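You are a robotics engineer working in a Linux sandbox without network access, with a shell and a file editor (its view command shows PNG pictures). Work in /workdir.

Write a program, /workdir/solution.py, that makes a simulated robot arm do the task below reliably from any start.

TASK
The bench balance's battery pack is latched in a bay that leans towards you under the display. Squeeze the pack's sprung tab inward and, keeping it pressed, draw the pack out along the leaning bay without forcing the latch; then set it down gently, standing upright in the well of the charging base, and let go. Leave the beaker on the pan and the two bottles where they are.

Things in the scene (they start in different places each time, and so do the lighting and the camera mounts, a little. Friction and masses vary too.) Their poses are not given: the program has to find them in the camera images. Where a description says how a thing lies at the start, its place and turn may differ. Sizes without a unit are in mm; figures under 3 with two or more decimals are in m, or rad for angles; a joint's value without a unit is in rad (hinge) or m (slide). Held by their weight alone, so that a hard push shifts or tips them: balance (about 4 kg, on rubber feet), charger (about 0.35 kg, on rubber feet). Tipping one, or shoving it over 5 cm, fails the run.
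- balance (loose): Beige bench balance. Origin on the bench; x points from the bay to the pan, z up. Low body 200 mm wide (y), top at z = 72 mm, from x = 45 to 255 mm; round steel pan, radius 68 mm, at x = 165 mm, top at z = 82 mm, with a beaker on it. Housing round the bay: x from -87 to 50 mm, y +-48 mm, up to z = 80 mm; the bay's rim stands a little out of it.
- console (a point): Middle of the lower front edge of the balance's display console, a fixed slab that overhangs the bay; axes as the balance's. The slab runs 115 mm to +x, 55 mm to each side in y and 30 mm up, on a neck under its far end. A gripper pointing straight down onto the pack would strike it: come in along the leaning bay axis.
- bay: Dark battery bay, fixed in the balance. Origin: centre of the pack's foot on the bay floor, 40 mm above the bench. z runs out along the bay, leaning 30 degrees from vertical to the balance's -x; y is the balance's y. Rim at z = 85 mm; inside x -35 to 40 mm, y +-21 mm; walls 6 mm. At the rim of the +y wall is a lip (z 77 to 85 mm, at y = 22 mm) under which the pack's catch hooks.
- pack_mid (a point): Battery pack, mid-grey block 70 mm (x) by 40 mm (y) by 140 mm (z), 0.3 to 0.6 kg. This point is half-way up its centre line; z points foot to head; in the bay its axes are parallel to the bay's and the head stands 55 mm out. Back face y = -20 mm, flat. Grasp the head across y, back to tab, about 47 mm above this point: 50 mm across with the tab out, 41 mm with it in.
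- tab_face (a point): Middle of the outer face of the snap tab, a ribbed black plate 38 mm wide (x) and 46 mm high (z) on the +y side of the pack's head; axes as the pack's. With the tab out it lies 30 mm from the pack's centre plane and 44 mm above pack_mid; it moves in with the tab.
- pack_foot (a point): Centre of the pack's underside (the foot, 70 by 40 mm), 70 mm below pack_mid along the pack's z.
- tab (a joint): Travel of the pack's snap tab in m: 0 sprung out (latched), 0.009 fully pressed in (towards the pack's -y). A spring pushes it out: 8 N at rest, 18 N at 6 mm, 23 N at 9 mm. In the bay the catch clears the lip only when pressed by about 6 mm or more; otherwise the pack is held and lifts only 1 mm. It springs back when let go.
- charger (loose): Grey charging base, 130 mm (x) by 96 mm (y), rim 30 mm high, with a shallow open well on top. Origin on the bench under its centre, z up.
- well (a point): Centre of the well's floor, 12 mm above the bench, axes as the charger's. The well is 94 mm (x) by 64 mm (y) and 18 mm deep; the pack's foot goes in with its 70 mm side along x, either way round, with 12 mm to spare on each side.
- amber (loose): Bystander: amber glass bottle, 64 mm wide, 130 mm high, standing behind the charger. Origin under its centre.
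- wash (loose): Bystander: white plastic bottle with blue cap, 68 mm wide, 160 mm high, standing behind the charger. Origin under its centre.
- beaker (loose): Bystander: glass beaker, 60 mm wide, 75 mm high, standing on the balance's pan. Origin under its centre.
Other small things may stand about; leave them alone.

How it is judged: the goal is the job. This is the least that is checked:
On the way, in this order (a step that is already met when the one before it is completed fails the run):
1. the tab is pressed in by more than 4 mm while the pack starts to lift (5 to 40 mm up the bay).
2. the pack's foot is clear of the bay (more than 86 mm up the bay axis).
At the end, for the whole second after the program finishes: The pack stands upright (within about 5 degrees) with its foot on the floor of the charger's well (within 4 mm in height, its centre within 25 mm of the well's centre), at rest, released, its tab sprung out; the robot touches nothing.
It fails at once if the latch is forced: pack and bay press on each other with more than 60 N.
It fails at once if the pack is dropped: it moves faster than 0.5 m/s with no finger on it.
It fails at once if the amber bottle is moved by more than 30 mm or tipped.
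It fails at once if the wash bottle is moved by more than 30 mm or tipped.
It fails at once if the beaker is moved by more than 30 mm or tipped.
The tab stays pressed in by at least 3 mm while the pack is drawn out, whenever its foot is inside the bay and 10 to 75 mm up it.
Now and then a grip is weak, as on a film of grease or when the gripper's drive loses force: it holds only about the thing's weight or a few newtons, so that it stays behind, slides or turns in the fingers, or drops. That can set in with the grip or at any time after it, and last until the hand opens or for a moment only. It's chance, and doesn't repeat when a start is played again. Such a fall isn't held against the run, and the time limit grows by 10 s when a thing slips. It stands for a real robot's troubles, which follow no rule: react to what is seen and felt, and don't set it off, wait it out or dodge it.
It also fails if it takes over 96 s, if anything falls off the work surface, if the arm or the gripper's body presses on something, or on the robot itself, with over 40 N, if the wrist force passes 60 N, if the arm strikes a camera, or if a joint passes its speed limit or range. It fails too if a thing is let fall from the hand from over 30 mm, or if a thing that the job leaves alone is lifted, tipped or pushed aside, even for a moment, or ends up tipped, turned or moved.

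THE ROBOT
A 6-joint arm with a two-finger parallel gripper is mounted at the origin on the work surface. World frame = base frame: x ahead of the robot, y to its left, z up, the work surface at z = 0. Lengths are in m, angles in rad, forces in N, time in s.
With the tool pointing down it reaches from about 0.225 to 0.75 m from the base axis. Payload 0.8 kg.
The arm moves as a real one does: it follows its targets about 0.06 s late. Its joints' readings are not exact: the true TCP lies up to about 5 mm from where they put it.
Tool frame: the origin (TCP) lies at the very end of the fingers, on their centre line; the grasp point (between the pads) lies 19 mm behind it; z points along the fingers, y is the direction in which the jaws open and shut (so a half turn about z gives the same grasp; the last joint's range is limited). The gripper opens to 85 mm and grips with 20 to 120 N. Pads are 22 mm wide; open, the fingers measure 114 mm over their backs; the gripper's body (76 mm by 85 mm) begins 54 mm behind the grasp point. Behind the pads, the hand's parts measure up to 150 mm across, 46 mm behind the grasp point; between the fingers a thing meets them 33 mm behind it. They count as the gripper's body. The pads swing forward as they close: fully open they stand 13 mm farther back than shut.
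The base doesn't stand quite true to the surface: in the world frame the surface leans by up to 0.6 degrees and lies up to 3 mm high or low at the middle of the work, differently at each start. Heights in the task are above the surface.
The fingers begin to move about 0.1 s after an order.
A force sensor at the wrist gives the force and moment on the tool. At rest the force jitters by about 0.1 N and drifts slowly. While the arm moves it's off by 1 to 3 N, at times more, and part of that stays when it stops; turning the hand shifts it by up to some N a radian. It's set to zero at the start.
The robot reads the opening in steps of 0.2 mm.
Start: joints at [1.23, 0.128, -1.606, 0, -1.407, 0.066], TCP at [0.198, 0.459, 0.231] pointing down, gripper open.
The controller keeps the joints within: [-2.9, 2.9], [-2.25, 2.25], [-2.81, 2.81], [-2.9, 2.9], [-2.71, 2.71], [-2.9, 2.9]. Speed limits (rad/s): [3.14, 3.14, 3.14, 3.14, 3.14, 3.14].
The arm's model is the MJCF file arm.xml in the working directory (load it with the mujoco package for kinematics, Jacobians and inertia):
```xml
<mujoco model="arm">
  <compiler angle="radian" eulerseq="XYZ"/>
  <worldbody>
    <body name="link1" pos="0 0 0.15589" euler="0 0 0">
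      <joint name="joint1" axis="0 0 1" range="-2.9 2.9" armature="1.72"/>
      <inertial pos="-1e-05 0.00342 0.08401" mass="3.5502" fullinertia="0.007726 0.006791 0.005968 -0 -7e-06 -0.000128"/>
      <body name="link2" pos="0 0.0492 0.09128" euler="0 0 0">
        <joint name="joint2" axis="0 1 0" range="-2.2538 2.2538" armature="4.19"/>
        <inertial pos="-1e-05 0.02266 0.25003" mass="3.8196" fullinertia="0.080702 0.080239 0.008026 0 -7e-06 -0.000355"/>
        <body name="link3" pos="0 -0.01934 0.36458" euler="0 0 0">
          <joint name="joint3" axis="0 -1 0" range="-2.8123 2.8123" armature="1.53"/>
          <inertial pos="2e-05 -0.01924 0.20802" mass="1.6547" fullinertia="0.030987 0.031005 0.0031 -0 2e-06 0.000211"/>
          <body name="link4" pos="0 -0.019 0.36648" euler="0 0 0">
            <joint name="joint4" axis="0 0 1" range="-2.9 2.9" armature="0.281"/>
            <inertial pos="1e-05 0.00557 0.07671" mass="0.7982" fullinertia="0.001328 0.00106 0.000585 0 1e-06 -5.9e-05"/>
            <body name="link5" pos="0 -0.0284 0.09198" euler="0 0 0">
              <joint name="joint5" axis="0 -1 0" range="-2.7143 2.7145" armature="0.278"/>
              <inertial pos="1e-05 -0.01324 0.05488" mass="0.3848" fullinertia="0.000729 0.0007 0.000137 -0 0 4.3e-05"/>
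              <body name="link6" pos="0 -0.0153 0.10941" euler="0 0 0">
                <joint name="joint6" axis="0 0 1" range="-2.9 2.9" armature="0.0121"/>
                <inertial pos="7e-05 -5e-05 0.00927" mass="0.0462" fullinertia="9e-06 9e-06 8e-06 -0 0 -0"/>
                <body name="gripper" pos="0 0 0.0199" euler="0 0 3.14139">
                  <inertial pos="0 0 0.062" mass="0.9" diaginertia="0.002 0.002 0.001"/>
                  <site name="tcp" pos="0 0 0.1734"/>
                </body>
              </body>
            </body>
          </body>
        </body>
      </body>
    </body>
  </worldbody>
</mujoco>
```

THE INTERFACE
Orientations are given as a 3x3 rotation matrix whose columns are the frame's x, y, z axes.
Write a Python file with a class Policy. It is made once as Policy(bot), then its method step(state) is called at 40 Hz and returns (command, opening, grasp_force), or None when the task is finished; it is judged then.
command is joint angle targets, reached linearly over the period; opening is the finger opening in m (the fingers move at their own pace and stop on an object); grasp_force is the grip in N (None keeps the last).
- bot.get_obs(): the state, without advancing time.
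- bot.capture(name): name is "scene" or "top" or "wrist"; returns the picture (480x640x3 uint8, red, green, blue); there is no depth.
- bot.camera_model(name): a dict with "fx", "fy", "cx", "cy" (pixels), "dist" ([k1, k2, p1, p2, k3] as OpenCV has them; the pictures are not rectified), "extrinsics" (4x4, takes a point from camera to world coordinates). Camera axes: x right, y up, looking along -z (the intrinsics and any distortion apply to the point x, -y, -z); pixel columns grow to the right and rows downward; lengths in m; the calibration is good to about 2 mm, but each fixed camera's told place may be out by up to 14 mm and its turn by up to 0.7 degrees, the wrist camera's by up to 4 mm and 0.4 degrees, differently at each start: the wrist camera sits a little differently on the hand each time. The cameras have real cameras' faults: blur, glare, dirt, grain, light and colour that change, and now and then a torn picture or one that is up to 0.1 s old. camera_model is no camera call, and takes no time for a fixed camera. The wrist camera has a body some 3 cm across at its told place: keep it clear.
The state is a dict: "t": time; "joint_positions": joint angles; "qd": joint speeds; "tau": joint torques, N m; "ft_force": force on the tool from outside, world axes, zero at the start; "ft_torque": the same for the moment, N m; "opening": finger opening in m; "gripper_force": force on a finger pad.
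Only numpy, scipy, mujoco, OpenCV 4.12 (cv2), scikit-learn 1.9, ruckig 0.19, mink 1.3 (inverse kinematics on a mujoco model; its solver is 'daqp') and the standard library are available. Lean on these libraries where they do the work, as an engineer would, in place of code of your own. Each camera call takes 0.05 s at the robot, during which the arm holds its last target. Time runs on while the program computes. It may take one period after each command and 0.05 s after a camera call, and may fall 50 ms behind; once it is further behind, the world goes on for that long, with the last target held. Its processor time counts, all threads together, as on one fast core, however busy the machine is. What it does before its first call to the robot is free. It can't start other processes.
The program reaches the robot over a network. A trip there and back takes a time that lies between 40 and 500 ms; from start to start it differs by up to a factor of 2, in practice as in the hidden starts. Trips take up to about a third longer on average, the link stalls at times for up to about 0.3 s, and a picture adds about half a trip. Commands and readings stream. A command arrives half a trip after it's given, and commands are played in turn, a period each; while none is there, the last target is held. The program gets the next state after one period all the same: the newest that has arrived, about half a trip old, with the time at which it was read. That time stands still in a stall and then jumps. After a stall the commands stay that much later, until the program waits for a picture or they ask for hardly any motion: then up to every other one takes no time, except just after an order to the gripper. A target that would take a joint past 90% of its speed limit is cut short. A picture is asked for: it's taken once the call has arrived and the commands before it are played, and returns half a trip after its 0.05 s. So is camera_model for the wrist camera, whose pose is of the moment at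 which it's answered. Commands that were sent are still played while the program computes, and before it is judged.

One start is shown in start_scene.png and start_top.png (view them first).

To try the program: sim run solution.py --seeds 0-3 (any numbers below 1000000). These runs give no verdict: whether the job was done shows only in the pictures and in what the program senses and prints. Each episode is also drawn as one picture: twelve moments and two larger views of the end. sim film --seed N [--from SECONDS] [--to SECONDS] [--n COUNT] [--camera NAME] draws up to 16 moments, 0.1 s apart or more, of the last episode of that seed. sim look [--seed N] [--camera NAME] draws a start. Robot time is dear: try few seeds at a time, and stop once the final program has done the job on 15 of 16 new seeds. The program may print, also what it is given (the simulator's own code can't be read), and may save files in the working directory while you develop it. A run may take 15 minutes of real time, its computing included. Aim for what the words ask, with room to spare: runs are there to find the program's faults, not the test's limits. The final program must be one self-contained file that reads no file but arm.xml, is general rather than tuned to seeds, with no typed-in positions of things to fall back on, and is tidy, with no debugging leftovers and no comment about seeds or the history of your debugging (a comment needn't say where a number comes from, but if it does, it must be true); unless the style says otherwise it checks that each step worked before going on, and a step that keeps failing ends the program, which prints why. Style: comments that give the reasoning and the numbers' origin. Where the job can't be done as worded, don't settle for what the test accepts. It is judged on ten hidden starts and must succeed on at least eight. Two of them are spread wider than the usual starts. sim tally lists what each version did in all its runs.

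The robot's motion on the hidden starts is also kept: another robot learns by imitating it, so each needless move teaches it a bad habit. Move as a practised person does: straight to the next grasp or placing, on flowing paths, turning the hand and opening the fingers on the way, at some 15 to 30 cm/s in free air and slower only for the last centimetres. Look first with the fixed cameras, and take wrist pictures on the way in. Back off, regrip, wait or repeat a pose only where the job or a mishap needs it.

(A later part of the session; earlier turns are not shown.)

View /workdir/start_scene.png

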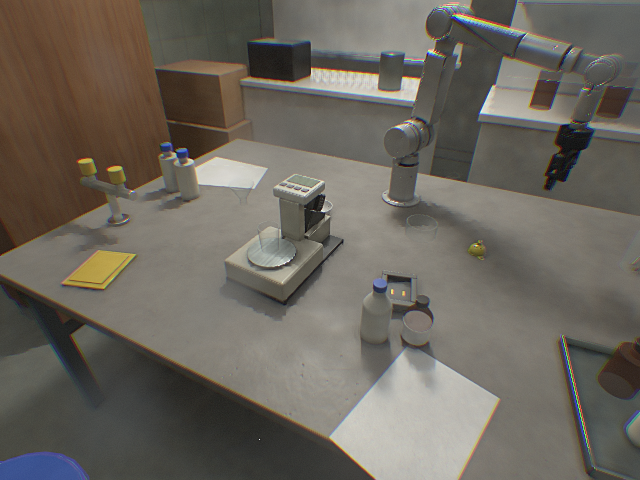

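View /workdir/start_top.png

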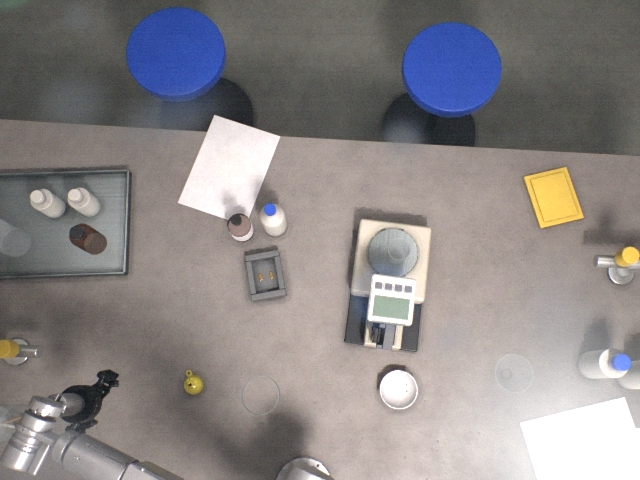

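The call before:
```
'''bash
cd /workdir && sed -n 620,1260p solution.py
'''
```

```text


# ---------------------------------------------------------------- the arm

class Arm:
    def __init__(self):
        model = mujoco.MjModel.from_xml_path("arm.xml")
        self.configuration = mink.Configuration(model)
        self.task = mink.FrameTask("tcp", "site", position_cost=1.0, orientation_cost=0.3)
        self.limits = [mink.ConfigurationLimit(model, min_distance_from_limits=0.05)]

    def hand(self, q):
        self.configuration.update(q)
        return self.configuration.get_transform_frame_to_world("tcp", "site").as_matrix() @ TOOL_TO_HAND

    def joints(self, hand, q, rounds=5):
        """Joint angles near q that put the hand at the pose, or None if there are none."""
        self.configuration.update(q)
        self.task.set_target(mink.SE3.from_matrix(hand @ TOOL_TO_HAND))
        for _ in range(rounds):
            step = mink.solve_ik(self.configuration, [self.task], 1.0, "daqp", 1e-7, limits=self.limits)
            self.configuration.integrate_inplace(step / max(1, abs(step).max() / 0.5), 1.0)
            if abs(self.task.compute_error(self.configuration)).max() < 0.05 * MM:
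                return self.configuration.q
        return None

    def postures(self, hand):
        """The different elbow-up joint angles for a pose: the wrist can be folded and wound several ways."""
        found = []
        for wrist in itertools.product((-1.5, 0, 1.5), (-1, 1), (-1.5, 1.5)):
            q = self.joints(hand, np.array([np.arctan2(hand[1, 3], hand[0, 3]), 0.1, -1.6, *wrist]), 20)
            if q is not None and abs(q[4]) < 2.1 and all(abs(q - other).max() > 0.1 for other in found):
                found.append(q)
        return found

    def swing(self, start, end):
        """A path that is straight in the joints, for turns that would cross the wrist's singularity."""
        joints = np.linspace(start, end, 25)
        steps = np.linalg.norm(np.diff([self.hand(q)[:3, 3] for q in joints], axis=0), axis=1)
        return np.r_[0, np.cumsum(steps + 0.05 * abs(end - start).max() / 24 + 1e-6)], joints

    def path(self, q, poses, blends=(), spacing=5 * MM):
        """Straight lines through the poses, the corners rounded over the lengths in blends.
        Returns distances along it and the joint angles there, or None if the arm can't follow it."""
        metric = np.array([1, 1, 1, 0.2, 0.2, 0.2])  # a radian counts as 0.2 m, about the hand's length
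        corners = [coordinates(T) for T in (self.hand(q), *poses)]
        line = corners[:1]
        for a, b, c, blend in zip(corners, corners[1:], corners[2:], itertools.chain(blends, itertools.repeat(0))):
            enter, leave = (b + (n - b) * min(0.5, blend / (np.linalg.norm((n - b) * metric) + 1e-9)) for n in (a, c))
            line += [(1 - t) ** 2 * enter + 2 * t * (1 - t) * b + t * t * leave for t in np.linspace(0, 1, 25)]
        line = np.array(line + corners[-1:])
        along = np.r_[0, np.cumsum(np.linalg.norm(np.diff(line, axis=0) * metric, axis=1))]
        distances = np.linspace(0, along[-1] + 1e-6, int(along[-1] / spacing) + 3)
        joints = [q]
        for c in np.array([np.interp(distances[1:], along, column) for column in line.T]).T:
            joints.append(self.joints(frame(c[:3], *c[3:]), joints[-1]))
            if joints[-1] is None:
                return None
        return distances, np.array(joints)


def timed(distances, joints, speed, slow):
    """Distance along a path at each period. slow lists (from, to, speed) for stretches of it,
    counted from its end where negative."""
    s = np.linspace(0, distances[-1], int(distances[-1] / (0.5 * MM)) + 3)
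    rates = abs(np.gradient(joints, distances, axis=0)).max(1)
    v = np.minimum(speed, JOINT_SPEED / np.interp(s, distances, rates + 1e-9))
    for start, end, limit in slow:
        offset = s[-1] if start < 0 else 0
        inside = (s >= start + offset) & (s <= end + offset)
        v[inside] = np.minimum(v[inside], limit)
    v[[0, -1]] = 0
    # No speed may exceed what can be reached from, or braked to, any other point's limit.
    work = 2 * ACCELERATION * s
    v = np.sqrt(np.minimum(np.minimum.accumulate(v**2 - work) + work,
                           np.minimum.accumulate((v**2 + work)[::-1])[::-1] - work).clip(0))
    times = np.r_[0, np.cumsum(2 * np.diff(s) / (v[1:] + v[:-1]))]
    # A running mean over 0.125 s rounds off the steps in acceleration.
    return uniform_filter1d(np.interp(np.arange(-PERIOD, times[-1] + 3 * PERIOD, PERIOD), times, s), 5, mode="nearest")


# ---------------------------------------------------------------- the job

class Policy:
    """The job is written as generators, which yield once for each control period."""

    def __init__(self, bot):
        self.bot, self.arm = bot, Arm()
        self.state = self.q = None
        self.opening, self.grip = OPEN, GRIP
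        self.lens = self.mount = None  # the wrist camera's model, and its pose in the hand
        self.balance = self.charger = None
        self.other_chargers = []  # the fixed cameras' next best guesses
        self.charger_seen = False  # with the wrist camera
        self.latched_evidence = None  # how well the pack showed in the bay, in this light
        self.may_have_fallen = False  # the pack left the fingers where the bay might not catch it
        self.held = None  # the pack's pose in the hand
        self.lost_at = None  # the hand's pose when the pack last went missing
        self.job = self.run()

    def step(self, state):
        self.state = state
        if self.q is None:
            self.q = np.array(state["joint_positions"])
        try:
            next(self.job)
        except StopIteration:
            return None
        return self.q, self.opening, self.grip

    def run(self):
        try:
            self.survey()
            fetch = self.fetch_from_bay
            for _ in range(TRIES):
                try:
                    yield from fetch()
                    if self.held is not None:
                        yield from self.set_down()
                    print("Done: the pack stands in the well.")
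                    return
                except Mishap as mishap:
                    print(f"At {self.state['t']:.1f} s: {mishap}.")
                    fetch = mishap.retry
            raise GiveUp(f"the pack is not in the well after {TRIES} tries")
        except GiveUp as reason:
            print(f"Giving up: {reason}.")

    # ------------------------------------------------------------ senses

    def hand(self):
        return self.arm.hand(self.state["joint_positions"])

    def target(self):
        return self.arm.hand(self.q)

    def pushed(self, limit, direction=None):
        """A test for the force having grown by limit from now, in all or along a direction."""
        start = np.array(self.state["ft_force"])

        def test():
            change = self.state["ft_force"] - start
            return (np.linalg.norm(change) if direction is None else change @ direction) > limit
        return test

    def tab_side(self):
        """+1 or -1 for the finger that is on the tab; 0 if the pack is held by its narrow sides."""
        return round(self.held[1, 1])

    def width(self):
        return PACK_SHUT if self.tab_side() else PACK_BROAD

    def empty(self):
        return self.state["opening"] < self.width() - 6 * MM

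    def loose(self):
        """The fingers stand further apart than with the tab in by the 6 mm that clear the lip."""
        return self.state["opening"] > self.width() + 2.5 * MM

    def look(self):
        """A wrist picture, once the arm is still."""
        picture = self.bot.capture("wrist")
        self.state = self.bot.get_obs()
        hand = self.hand()
        return View(picture, self.lens, hand @ self.mount, [(hand_shape(self.state["opening"]), hand)])

    def best_look(self, find, good):
        """find(view) returns a result and its share of matched edges. A picture may be torn or
        dazzled: if the share isn't good, take up to two more and keep the best."""
        results = []
        while len(results) < 3 and not (results and results[-1][1] > good):
            results.append(find(self.look()))
        return max(results, key=lambda result: result[1])

    def survey(self):
        """Find balance and charger with the fixed cameras, and the wrist camera's place on the hand."""
        for _ in range(3):
            views = []
            for name in ("top", "scene"):
                model = self.bot.camera_model(name)
                views.append(View(self.bot.capture(name), model, model["extrinsics"]))
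            # The bay leans towards the robot, so the balance's x points more or less ahead.
            (self.balance, score), = find_roughly(views, BALANCE, np.arange(-60, 61, 2) * DEG, [CONSOLE])

            def under_balance(cells):
                x, y, _ = apply(np.linalg.inv(self.balance), cells).transpose(2, 0, 1)
                return (abs(x - 0.085) < 0.21) & (abs(y) < 0.14)  # its outline, and 40 mm more

            chargers = find_roughly(views, FAR_CHARGER, np.arange(-88, 89, 4) * DEG,
                                    ruled_out=under_balance, count=4)
            if min(score, chargers[0][1]) > 0.2:
                break
        else:
            raise GiveUp("the fixed cameras don't show the balance and the charger")
        self.charger, *self.other_chargers = [pose for pose, score in chargers if score > 0.7 * chargers[0][1]]

        # The wrist camera is up to 4 mm off its told place, and the pack has 1 mm of play in the bay.
        # Where the pads appear in the picture gives the camera's place relative to them.
        self.lens = self.bot.camera_model("wrist")
        told = seen_from(self.hand(), self.lens["extrinsics"])
        pads = pads_shape(self.state["opening"])
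        for _ in range(3):
            error, share = View(self.bot.capture("wrist"), self.lens, told).fit_pose(
                pads, np.eye(4), [0.003] * 3 + [0.004] * 3, reaches=(16, 10, 5, 3, 2))
            if share > 0.7:
                self.mount = seen_from(error, told)
                return
        print("The pads don't show clearly: using the wrist camera's told place.")
        self.mount = told

    # ------------------------------------------------------------ moves

    def wait(self, seconds, until=lambda: False):
        for _ in range(round(seconds / PERIOD)):
            if until():
                return True
            yield
        return until()

    def move(self, poses, blends=(), **options):
        return (yield from self.follow(self.arm.path(self.q, poses, blends), **options))

    def follow(self, path, speed=CRUISE, slow=(), stop=None):
        """Run along a path. Returns False if stop() cut the move short. Without a stop() of its
        own the move is through free air, and a bump ends the job."""
        if path is None:
            raise GiveUp("the arm can't reach where it has to go")
        distances, joints = path
        test = stop or self.pushed(BUMP)

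        def go(s):
            self.q = np.array([np.interp(s, distances, column) for column in joints.T])

        last = 0.0
        for s in timed(distances, joints, speed, slow):
            if test():
                # Brake along the path at three times the usual rate.
                for stride in np.arange(s - last, 0, -3 * ACCELERATION * PERIOD**2)[1:]:
                    last += stride
                    go(last)
                    yield
                if stop is None:
                    raise GiveUp("the hand ran into something")
                return False
            go(s)
            last = s
            yield
        return True

    def finger_offset(self, opening):
        """Where the hand should be, relative to its place with the fingers shut, for the pads not to
        drag the pack as the tab moves: the back pad stays on the back, and as the pads swing (13 mm
        in all, about 1.5 mm of that over the tab's travel) the hand moves the other way."""
        out = np.clip(opening - PACK_SHUT, 0, TAB_TRAVEL) * abs(self.tab_side())
        return frame((0, self.tab_side() * out / 2, -out / 6))

    def work_fingers(self, opening, shut_pose):
        """Move the fingers at 60 mm/s, with the hand keeping to finger_offset()."""
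        start = self.opening
        ramp = np.linspace(start, opening, int(abs(opening - start) / (0.06 * PERIOD)) + 2)
        # The fingers follow an order 0.1 s late, the arm 0.06 s: so the arm is told two periods later.
        for now, before in zip(np.r_[ramp, opening, opening], np.r_[start, start, ramp]):
            self.opening = float(now)
            q = self.arm.joints(shut_pose @ self.finger_offset(before), self.q)
            self.q = self.q if q is None else q
            yield

    def grasp(self, pack, grasp, force, retry):
        """Come in along the fingers and squeeze. If that gives no firm hold, back out again."""
        self.held, self.grip = np.linalg.inv(grasp), force
        self.opening = READY if self.tab_side() else OPEN
        start, shut = self.target(), pack @ grasp
        there = shut @ self.finger_offset(self.opening)
        why = "the hand met something on its way to the pack"
        # Be in line before the fingertips are level with the head, some 40 mm before the end.
        if (yield from self.move([there @ frame((0, 0, 65 * MM)), there], [20 * MM], speed=0.18,
                                 slow=[(-15 * MM, 0, 0.06)], stop=self.pushed(10))):
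            why = "the squeeze stays too weak to hold the pack"
            for _ in range(2):
                yield from self.work_fingers(self.width() - 11 * MM, shut)
                # A second allows for the link's longest trip and a stall.
                yield from self.wait(1.0, lambda: self.empty() or self.state["gripper_force"] > 0.7 * force)
                missed = self.empty()
                if not missed and not self.loose():
                    return
                yield from self.let_go()
                if missed:
                    why, retry = "there is nothing between the fingers", self.fetch_from_bench
                    break
                print(f"At {self.state['t']:.1f} s: the squeeze is weak; gripping again.")
        yield from self.move([there @ frame((0, 0, 65 * MM)), start], [20 * MM], speed=0.18, stop=lambda: False)
        raise self.lost(why, retry)

    def let_go(self):
        ready = READY if self.tab_side() else OPEN
        yield from self.work_fingers(ready, self.target())
        if not (yield from self.wait(1.5, lambda: self.state["opening"] > ready - 10 * MM)):
            raise GiveUp("the fingers don't open")

    def lost(self, why, retry, where=None):
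        self.held, self.opening = None, OPEN
        self.lost_at = self.hand() if where is None else where
        return Mishap(why, retry)

    # ------------------------------------------------------------ steps

    def fetch_from_bay(self):
        """Squeeze the tab, draw the pack out and carry it to above the charger."""
< truncated lines 309-352 >
...          self.may_have_fallen = drawn(where) > 80 * MM
                raise self.lost("the pack slipped from the fingers",
                                self.fetch_from_bay if in_line(where) else self.fetch_from_bench, where)
            if stuck and not in_line(self.hand()):
                raise GiveUp("the pack ran into something")
            if stuck or (in_bay() and self.loose()):
                break
        # Don't draw it on with the tab out, and don't let it fall: lower it until the bay carries it.
        # It may have slid down already, so the touch can come at any height: go slowly.
        yield from self.move([gripped], speed=0.015, stop=self.pushed(8, gripped[:3, 2]))
        yield from self.let_go()
        raise self.lost("the pack jammed or its tab came out", self.fetch_from_bay)

    def way_to_charger(self):
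        """(pose, blend) pairs from the top of the pull to just short of the well."""
        sighting = self.sighting_pose()
        there = seen_from(self.balance, sighting)
        # Round the console's front corner, the foot 160 mm up, above what stands about on the bench.
        corner = self.balance @ frame((-0.11, np.sign(there[1, 3]) * 0.125, 0.26), yaw_of(there) / 3, 12 * DEG)
        pack = apply(self.held, PACK.bulk_points())
        line = [frame(c[:3], *c[3:]) for c in np.linspace(coordinates(corner), coordinates(sighting), 12)]
        if min(clearance(apply(T, pack), [(BOTTLES, self.charger)]) for T in line) < 30 * MM:
            # The charger stands so far forward that its bottles are in the way: pass over them.
            back = shifted(self.aloft(corner), *(-0.03 * self.balance[:2, 0]))  # rising, keep off the console
            return [(back, 0.07), (self.aloft(sighting), 0.07), (sighting, 0)]
        return [(corner, 0.07), (sighting, 0)]

    def sighting_pose(self):
        """Short of the well, on the balance's side and in front, away from the bottles. From straight
        above it the pack would hide all but the charger's far end from the camera."""
        side = np.sign(seen_from(self.charger, self.balance)[1, 3])
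        return self.hover(self.well() @ frame((-30 * MM, side * 70 * MM, 0)), self.held)

    @staticmethod
    def hover(resting, held):
        """The hand's pose with the pack 58 mm above where it is to rest. That is 40 mm above the
        well's rim, which is as far as the pack can slide in the fingers and still be held."""
        return shifted(resting @ np.linalg.inv(held), z=58 * MM)

    def well(self, half_turn=False):
        """The pack's pose when it stands in the well."""
        return self.charger @ frame((0, 0, WELL_FLOOR), np.pi * half_turn)

    def carry(self, path, **options):
        bumped = self.pushed(BUMP)
        if not (yield from self.follow(path, stop=lambda: self.empty() or bumped(), **options)):
            if self.empty():
                raise self.lost("the pack slipped from the fingers", self.fetch_from_bench)
            raise GiveUp("the pack ran into something")

    def sight_charger(self):
        """Measure the pack in the hand, and the charger if it is in view."""
        def find(view):
            if self.empty():
                raise self.lost("the pack slipped from the fingers", self.fetch_from_bench)
            held = find_in_hand(view, self.hand(), self.held)
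            view.blockers.append((HELD_PACK, self.hand() @ held))
            if self.charger_seen and view.sees(CHARGER, self.charger).mean() < 0.4:
                return self.charger, 1.0, held  # a slanting hand hides it
            return *find_charger(view, self.charger), held

        while True:
            yield from self.wait(SETTLE)
            charger, share, self.held = self.best_look(find, 0.5)
            if share > 0.35:
                self.charger, self.charger_seen = charger, True
            if self.charger_seen:
                return
            if not self.other_chargers:
                raise GiveUp("the wrist camera doesn't show the charger")
            print("The charger isn't here: trying the next likeliest place.")
            self.charger = self.other_chargers.pop(0)
            sighting = self.sighting_pose()
            over = [self.aloft(self.target()), self.aloft(sighting), sighting]
            yield from self.carry(self.arm.path(self.q, over, [0.06, 0.06]))

    def lower(self, resting, last_speed):
        """Lower the pack to that pose until it touches, at last_speed for the last 3 cm.
        Returns whether it got all the way down."""
        seat = resting @ np.linalg.inv(self.held)
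        # The height is known to about 4 mm, so it creeps from 5 mm above. The arm gives up to 6 N per
        # mm and a touch is acted on some 0.3 s late: at 8 mm/s that adds about 15 N.
        touched = self.pushed(5, np.array([0, 0, 1]))
        yield from self.move([shifted(seat, z=40 * MM), shifted(seat, z=-8 * MM)], [15 * MM], speed=0.15,
                             slow=[(-36 * MM, 0, last_speed), (-13 * MM, 0, 0.008)],
                             stop=lambda: touched() or self.empty())
        if self.empty():
            raise self.lost("the pack slipped from the fingers", self.fetch_from_bench)
        return self.hand()[2, 3] < seat[2, 3] + 9 * MM  # half-way to the rim's height

    def set_down(self):
        """Lower the pack into the well until it touches, let go, and check that it stands."""
        for _ in range(3):
            yield from self.sight_charger()
            start = self.target()
            standing = self.well(seen_from(self.charger, self.hand() @ self.held)[0, 0] < 0)
            if (yield from self.lower(standing, 0.035)):
                break
            print(f"At {self.state['t']:.1f} s: the pack touched too high.")
            back = [shifted(self.target(), z=start[2, 3] - self.target()[2, 3]), start]
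            yield from self.move(back, [15 * MM], speed=0.15, stop=self.empty)
        else:
            raise GiveUp("the pack won't go down into the well")
        yield from self.let_go()
        self.held = None
        yield from self.move([self.target() @ frame((0, 0, 65 * MM))], speed=0.18)
        yield from self.wait(SETTLE)
        for _ in range(2):
            view = self.look()
            for askew in (0, 0.3 * DEG, 2 * DEG):
                pack, evidence = settle_pack(view, standing, askew)
                if evidence > 0.25 and self.in_well(pack):
                    return
        raise self.lost("the pack doesn't stand in the well", self.fetch_from_bench)

    def in_well(self, pack):
        """Upright and inside the rim; on the rim it would be 18 mm higher."""
        T = seen_from(self.charger, pack)
        return T[2, 2] > np.cos(6 * DEG) and abs(T[:2, 3]).max() < 18 * MM and T[2, 3] < WELL_FLOOR + 9 * MM

    # ------------------------------------------------------------ after a fall

    def obstacles(self):
        return ([(shape, self.balance) for shape in (BALANCE, CONSOLE, BASE_PLATE, ON_BALANCE)]
                + [(CHARGER, self.charger), (BOTTLES, self.charger), (BENCH, np.eye(4))])

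    @staticmethod
    def aloft(T):
        """T at a height where the hand, and a pack in it, pass over the console."""
        return shifted(T, z=max(0.0, 0.31 - T[2, 3]))

    def go_aloft(self, pose):
        """Rise, and go to a pose above everything."""
        path = self.arm.path(self.q, [self.aloft(self.target()), pose], [0.08])
        postures = [] if path else self.arm.postures(pose)
        if postures:
            yield from self.move([self.aloft(self.target())])
            path = self.arm.swing(self.q, min(postures, key=lambda q: abs(q - self.q).max()))
        yield from self.follow(path)

    def search_bench(self):
        """Look down from over where the pack was lost, then from round about, until both the pack
        and the charger, which the fall may have shifted, have shown."""
        pack, evidence, charger_shown = None, -1, False
        for spot in (shifted(self.lost_at, x=0.06), self.charger, shifted(self.lost_at, x=0.22),
                     shifted(self.lost_at, x=-0.08)):
            place = spot[:2, 3] * min(1, 0.66 / np.hypot(*spot[:2, 3]))  # the arm's reach at this height
            lookout = self.aloft(frame((*place, 0), yaw_of(self.charger)))
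            yield from self.go_aloft(lookout)
            yield from self.wait(SETTLE)
            view = self.look()
            if view.sees(CHARGER, self.charger).mean() > 0.8:
                charger, share = find_charger(view, self.charger)
                if share > 0.4:
                    self.charger, self.charger_seen = charger, True
                charger_shown = self.charger_seen
            if evidence < 0.55:
                view.blank(view.blockers + [(CONSOLE, self.balance), (BALANCE, self.balance)], solid=True)
                view.blank([(CHARGER, self.charger), (BASE_PLATE, self.balance)], solid=False)
                found = find_loose_pack(view, lookout, self.well())
                pack, evidence = max(found, (pack, evidence), key=lambda pair: pair[1])
            if evidence >= 0.55 and charger_shown:
                break
        if evidence < 0.35 or not charger_shown:
            raise GiveUp("the fallen pack and the charger can't both be found")
        return pack

    def plan_transfer(self, pack, grasps, goals):
        """The best of the grasps for taking the pack to one of the goal poses, or None."""
        obstacles, plans = self.obstacles(), []

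        def swings_clear(points, start, end):
            return all(clearance(apply(self.arm.hand(q), points), obstacles) > 10 * MM
                       for q in np.linspace(start, end, 12))

        for grasp in grasps:
            held, pick = np.linalg.inv(grasp), pack @ grasp
            before = pick @ frame((0, 0, 90 * MM))
            bulk = hand_shape(READY if round(held[1, 1]) else OPEN, whole=True).bulk_points()
            laden = np.r_[bulk, apply(held, PACK.bulk_points())]
            room = min(clearance(apply(T, bulk), obstacles)
                       for T in (before, pick, shifted(pick, z=0.07), shifted(pick, z=0.14)))
            starts = [(q, self.arm.path(q, [before, pick, self.aloft(pick)], spacing=15 * MM))
                      for q in (self.arm.postures(self.aloft(before)) if room > 2 * MM else ())
                      if swings_clear(bulk, self.q, q)]
            # Leave the elbow 0.1 rad, as the pick's pose will be corrected from close by.
            starts = [(q, path[1]) for q, path in starts if path and path[1][:, 2].min() > -2.66]
            for goal in goals if starts else ():
                seat = goal @ grasp
                least = min(room, *(clearance(apply(shifted(seat, z=z), bulk), obstacles) for z in (0, 0.07, 0.14)))
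                for end in self.arm.postures(self.aloft(seat)) if least > 2 * MM else ():
                    down = self.arm.path(end, [shifted(seat, z=-10 * MM)], spacing=15 * MM)
                    for start, up in starts if down else ():
                        if swings_clear(laden, up[-1], end):
                            travel = abs(np.diff(np.vstack([self.q, up, down[1]]), axis=0)).max(1).sum()
                            # Little joint travel, up to 15 mm of room, and a steep pick, which keeps
                            # the wrist above whatever else stands about.
                            cost = travel - 0.5 * min(least / MM, 15) - 10 * pick[2, 2]
                            plans.append((cost, Transfer(grasp, goal, start, end)))
        return min(plans, key=lambda plan: plan[0], default=(0, None))[1]

    def plan_to_well(self, pack):
        return self.plan_transfer(pack, grasps_to_stand(pack), [self.well(), self.well(half_turn=True)])

    def plan_turning(self, pack):
        """For a pack whose head can't be taken at a slant: lay it down again with the head towards
        the robot, where it lies now if that will do, or else close by."""
        middle = (pack @ PACK_MID)[:3, 3] * (1, 1, 0)
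        rest = max(RESTS[1:], key=lambda T: T[2, :3] @ pack[2, :3])  # the same side stays underneath
        things = [thing for thing in self.obstacles() if thing[0] is not BENCH]
        shifts = ((0, 0), (-0.06, 0), (0, 0.06), (0, -0.06), (-0.06, 0.06), (-0.06, -0.06), (0.09, 0), (0.18, 0))
        # The head points a little to one side, as the last joint can't always make a full half turn.
        for (dx, dy), aside in itertools.product(shifts, (22 * DEG, -22 * DEG)):
            place = middle + (dx, dy, 0)
            goal = frame(place, np.arctan2(-place[1], -place[0]) + aside - np.arctan2(*rest[1::-1, 2])) @ rest
            if clearance(apply(goal, PACK.bulk_points()), things) > 8 * MM:
                plan = self.plan_transfer(pack, grasps_from_above(pack, (90,), (65, 90, 115)), [goal])
                if plan and self.plan_to_well(goal):
                    return plan
        return None

    def transfer(self, pack, plan):
        """Pick the pack up from the bench and carry it to above the plan's goal."""
        yield from self.move([self.aloft(self.target())])
        yield from self.follow(self.arm.swing(self.q, plan.start))
        self.opening = OPEN
        yield from self.move([pack @ plan.grasp @ frame((0, 0, 90 * MM))])
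        yield from self.wait(SETTLE)
        view = self.look()
        pack, evidence = max((settle_pack(view, pack, askew * DEG) for askew in (0, 1, 5)), key=lambda pair: pair[1])
        if evidence < 0.2:
            raise self.lost("the pack isn't where it seemed to lie", self.fetch_from_bench)
        yield from self.grasp(pack, plan.grasp, GRIP_LYING, self.fetch_from_bench)
        yield from self.carry(self.arm.path(self.q, [self.aloft(self.target())]), slow=[(0, 15 * MM, 0.08)])
        yield from self.carry(self.arm.swing(self.q, plan.end))
        yield from self.carry(self.arm.path(self.q, [self.hover(plan.goal, self.held)]))

    def fetch_from_bench(self):
        """Find the fallen pack, pick it up and carry it, upright, to above the charger."""
        pack = yield from self.search_bench()
        if self.in_well(pack):
            return
        plan = self.plan_to_well(pack)
        turning = None if plan or pack[2, 2] > 0.7 else self.plan_turning(pack)
        if turning:
            yield from self.transfer(pack, turning)
            yield from self.wait(SETTLE)
            flat = yield from self.lower(turning.goal, 0.02)  # slowly: something small may lie there
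            yield from self.let_go()
            if not flat:
                raise self.lost("the pack came to lie on something", self.fetch_from_bench)
            pack, self.held = turning.goal, None
            yield from self.move([self.aloft(self.target())])
            plan = self.plan_to_well(pack)
        if not plan:
            raise GiveUp("the pack lies where the hand can't take it")
        yield from self.transfer(pack, plan)
```

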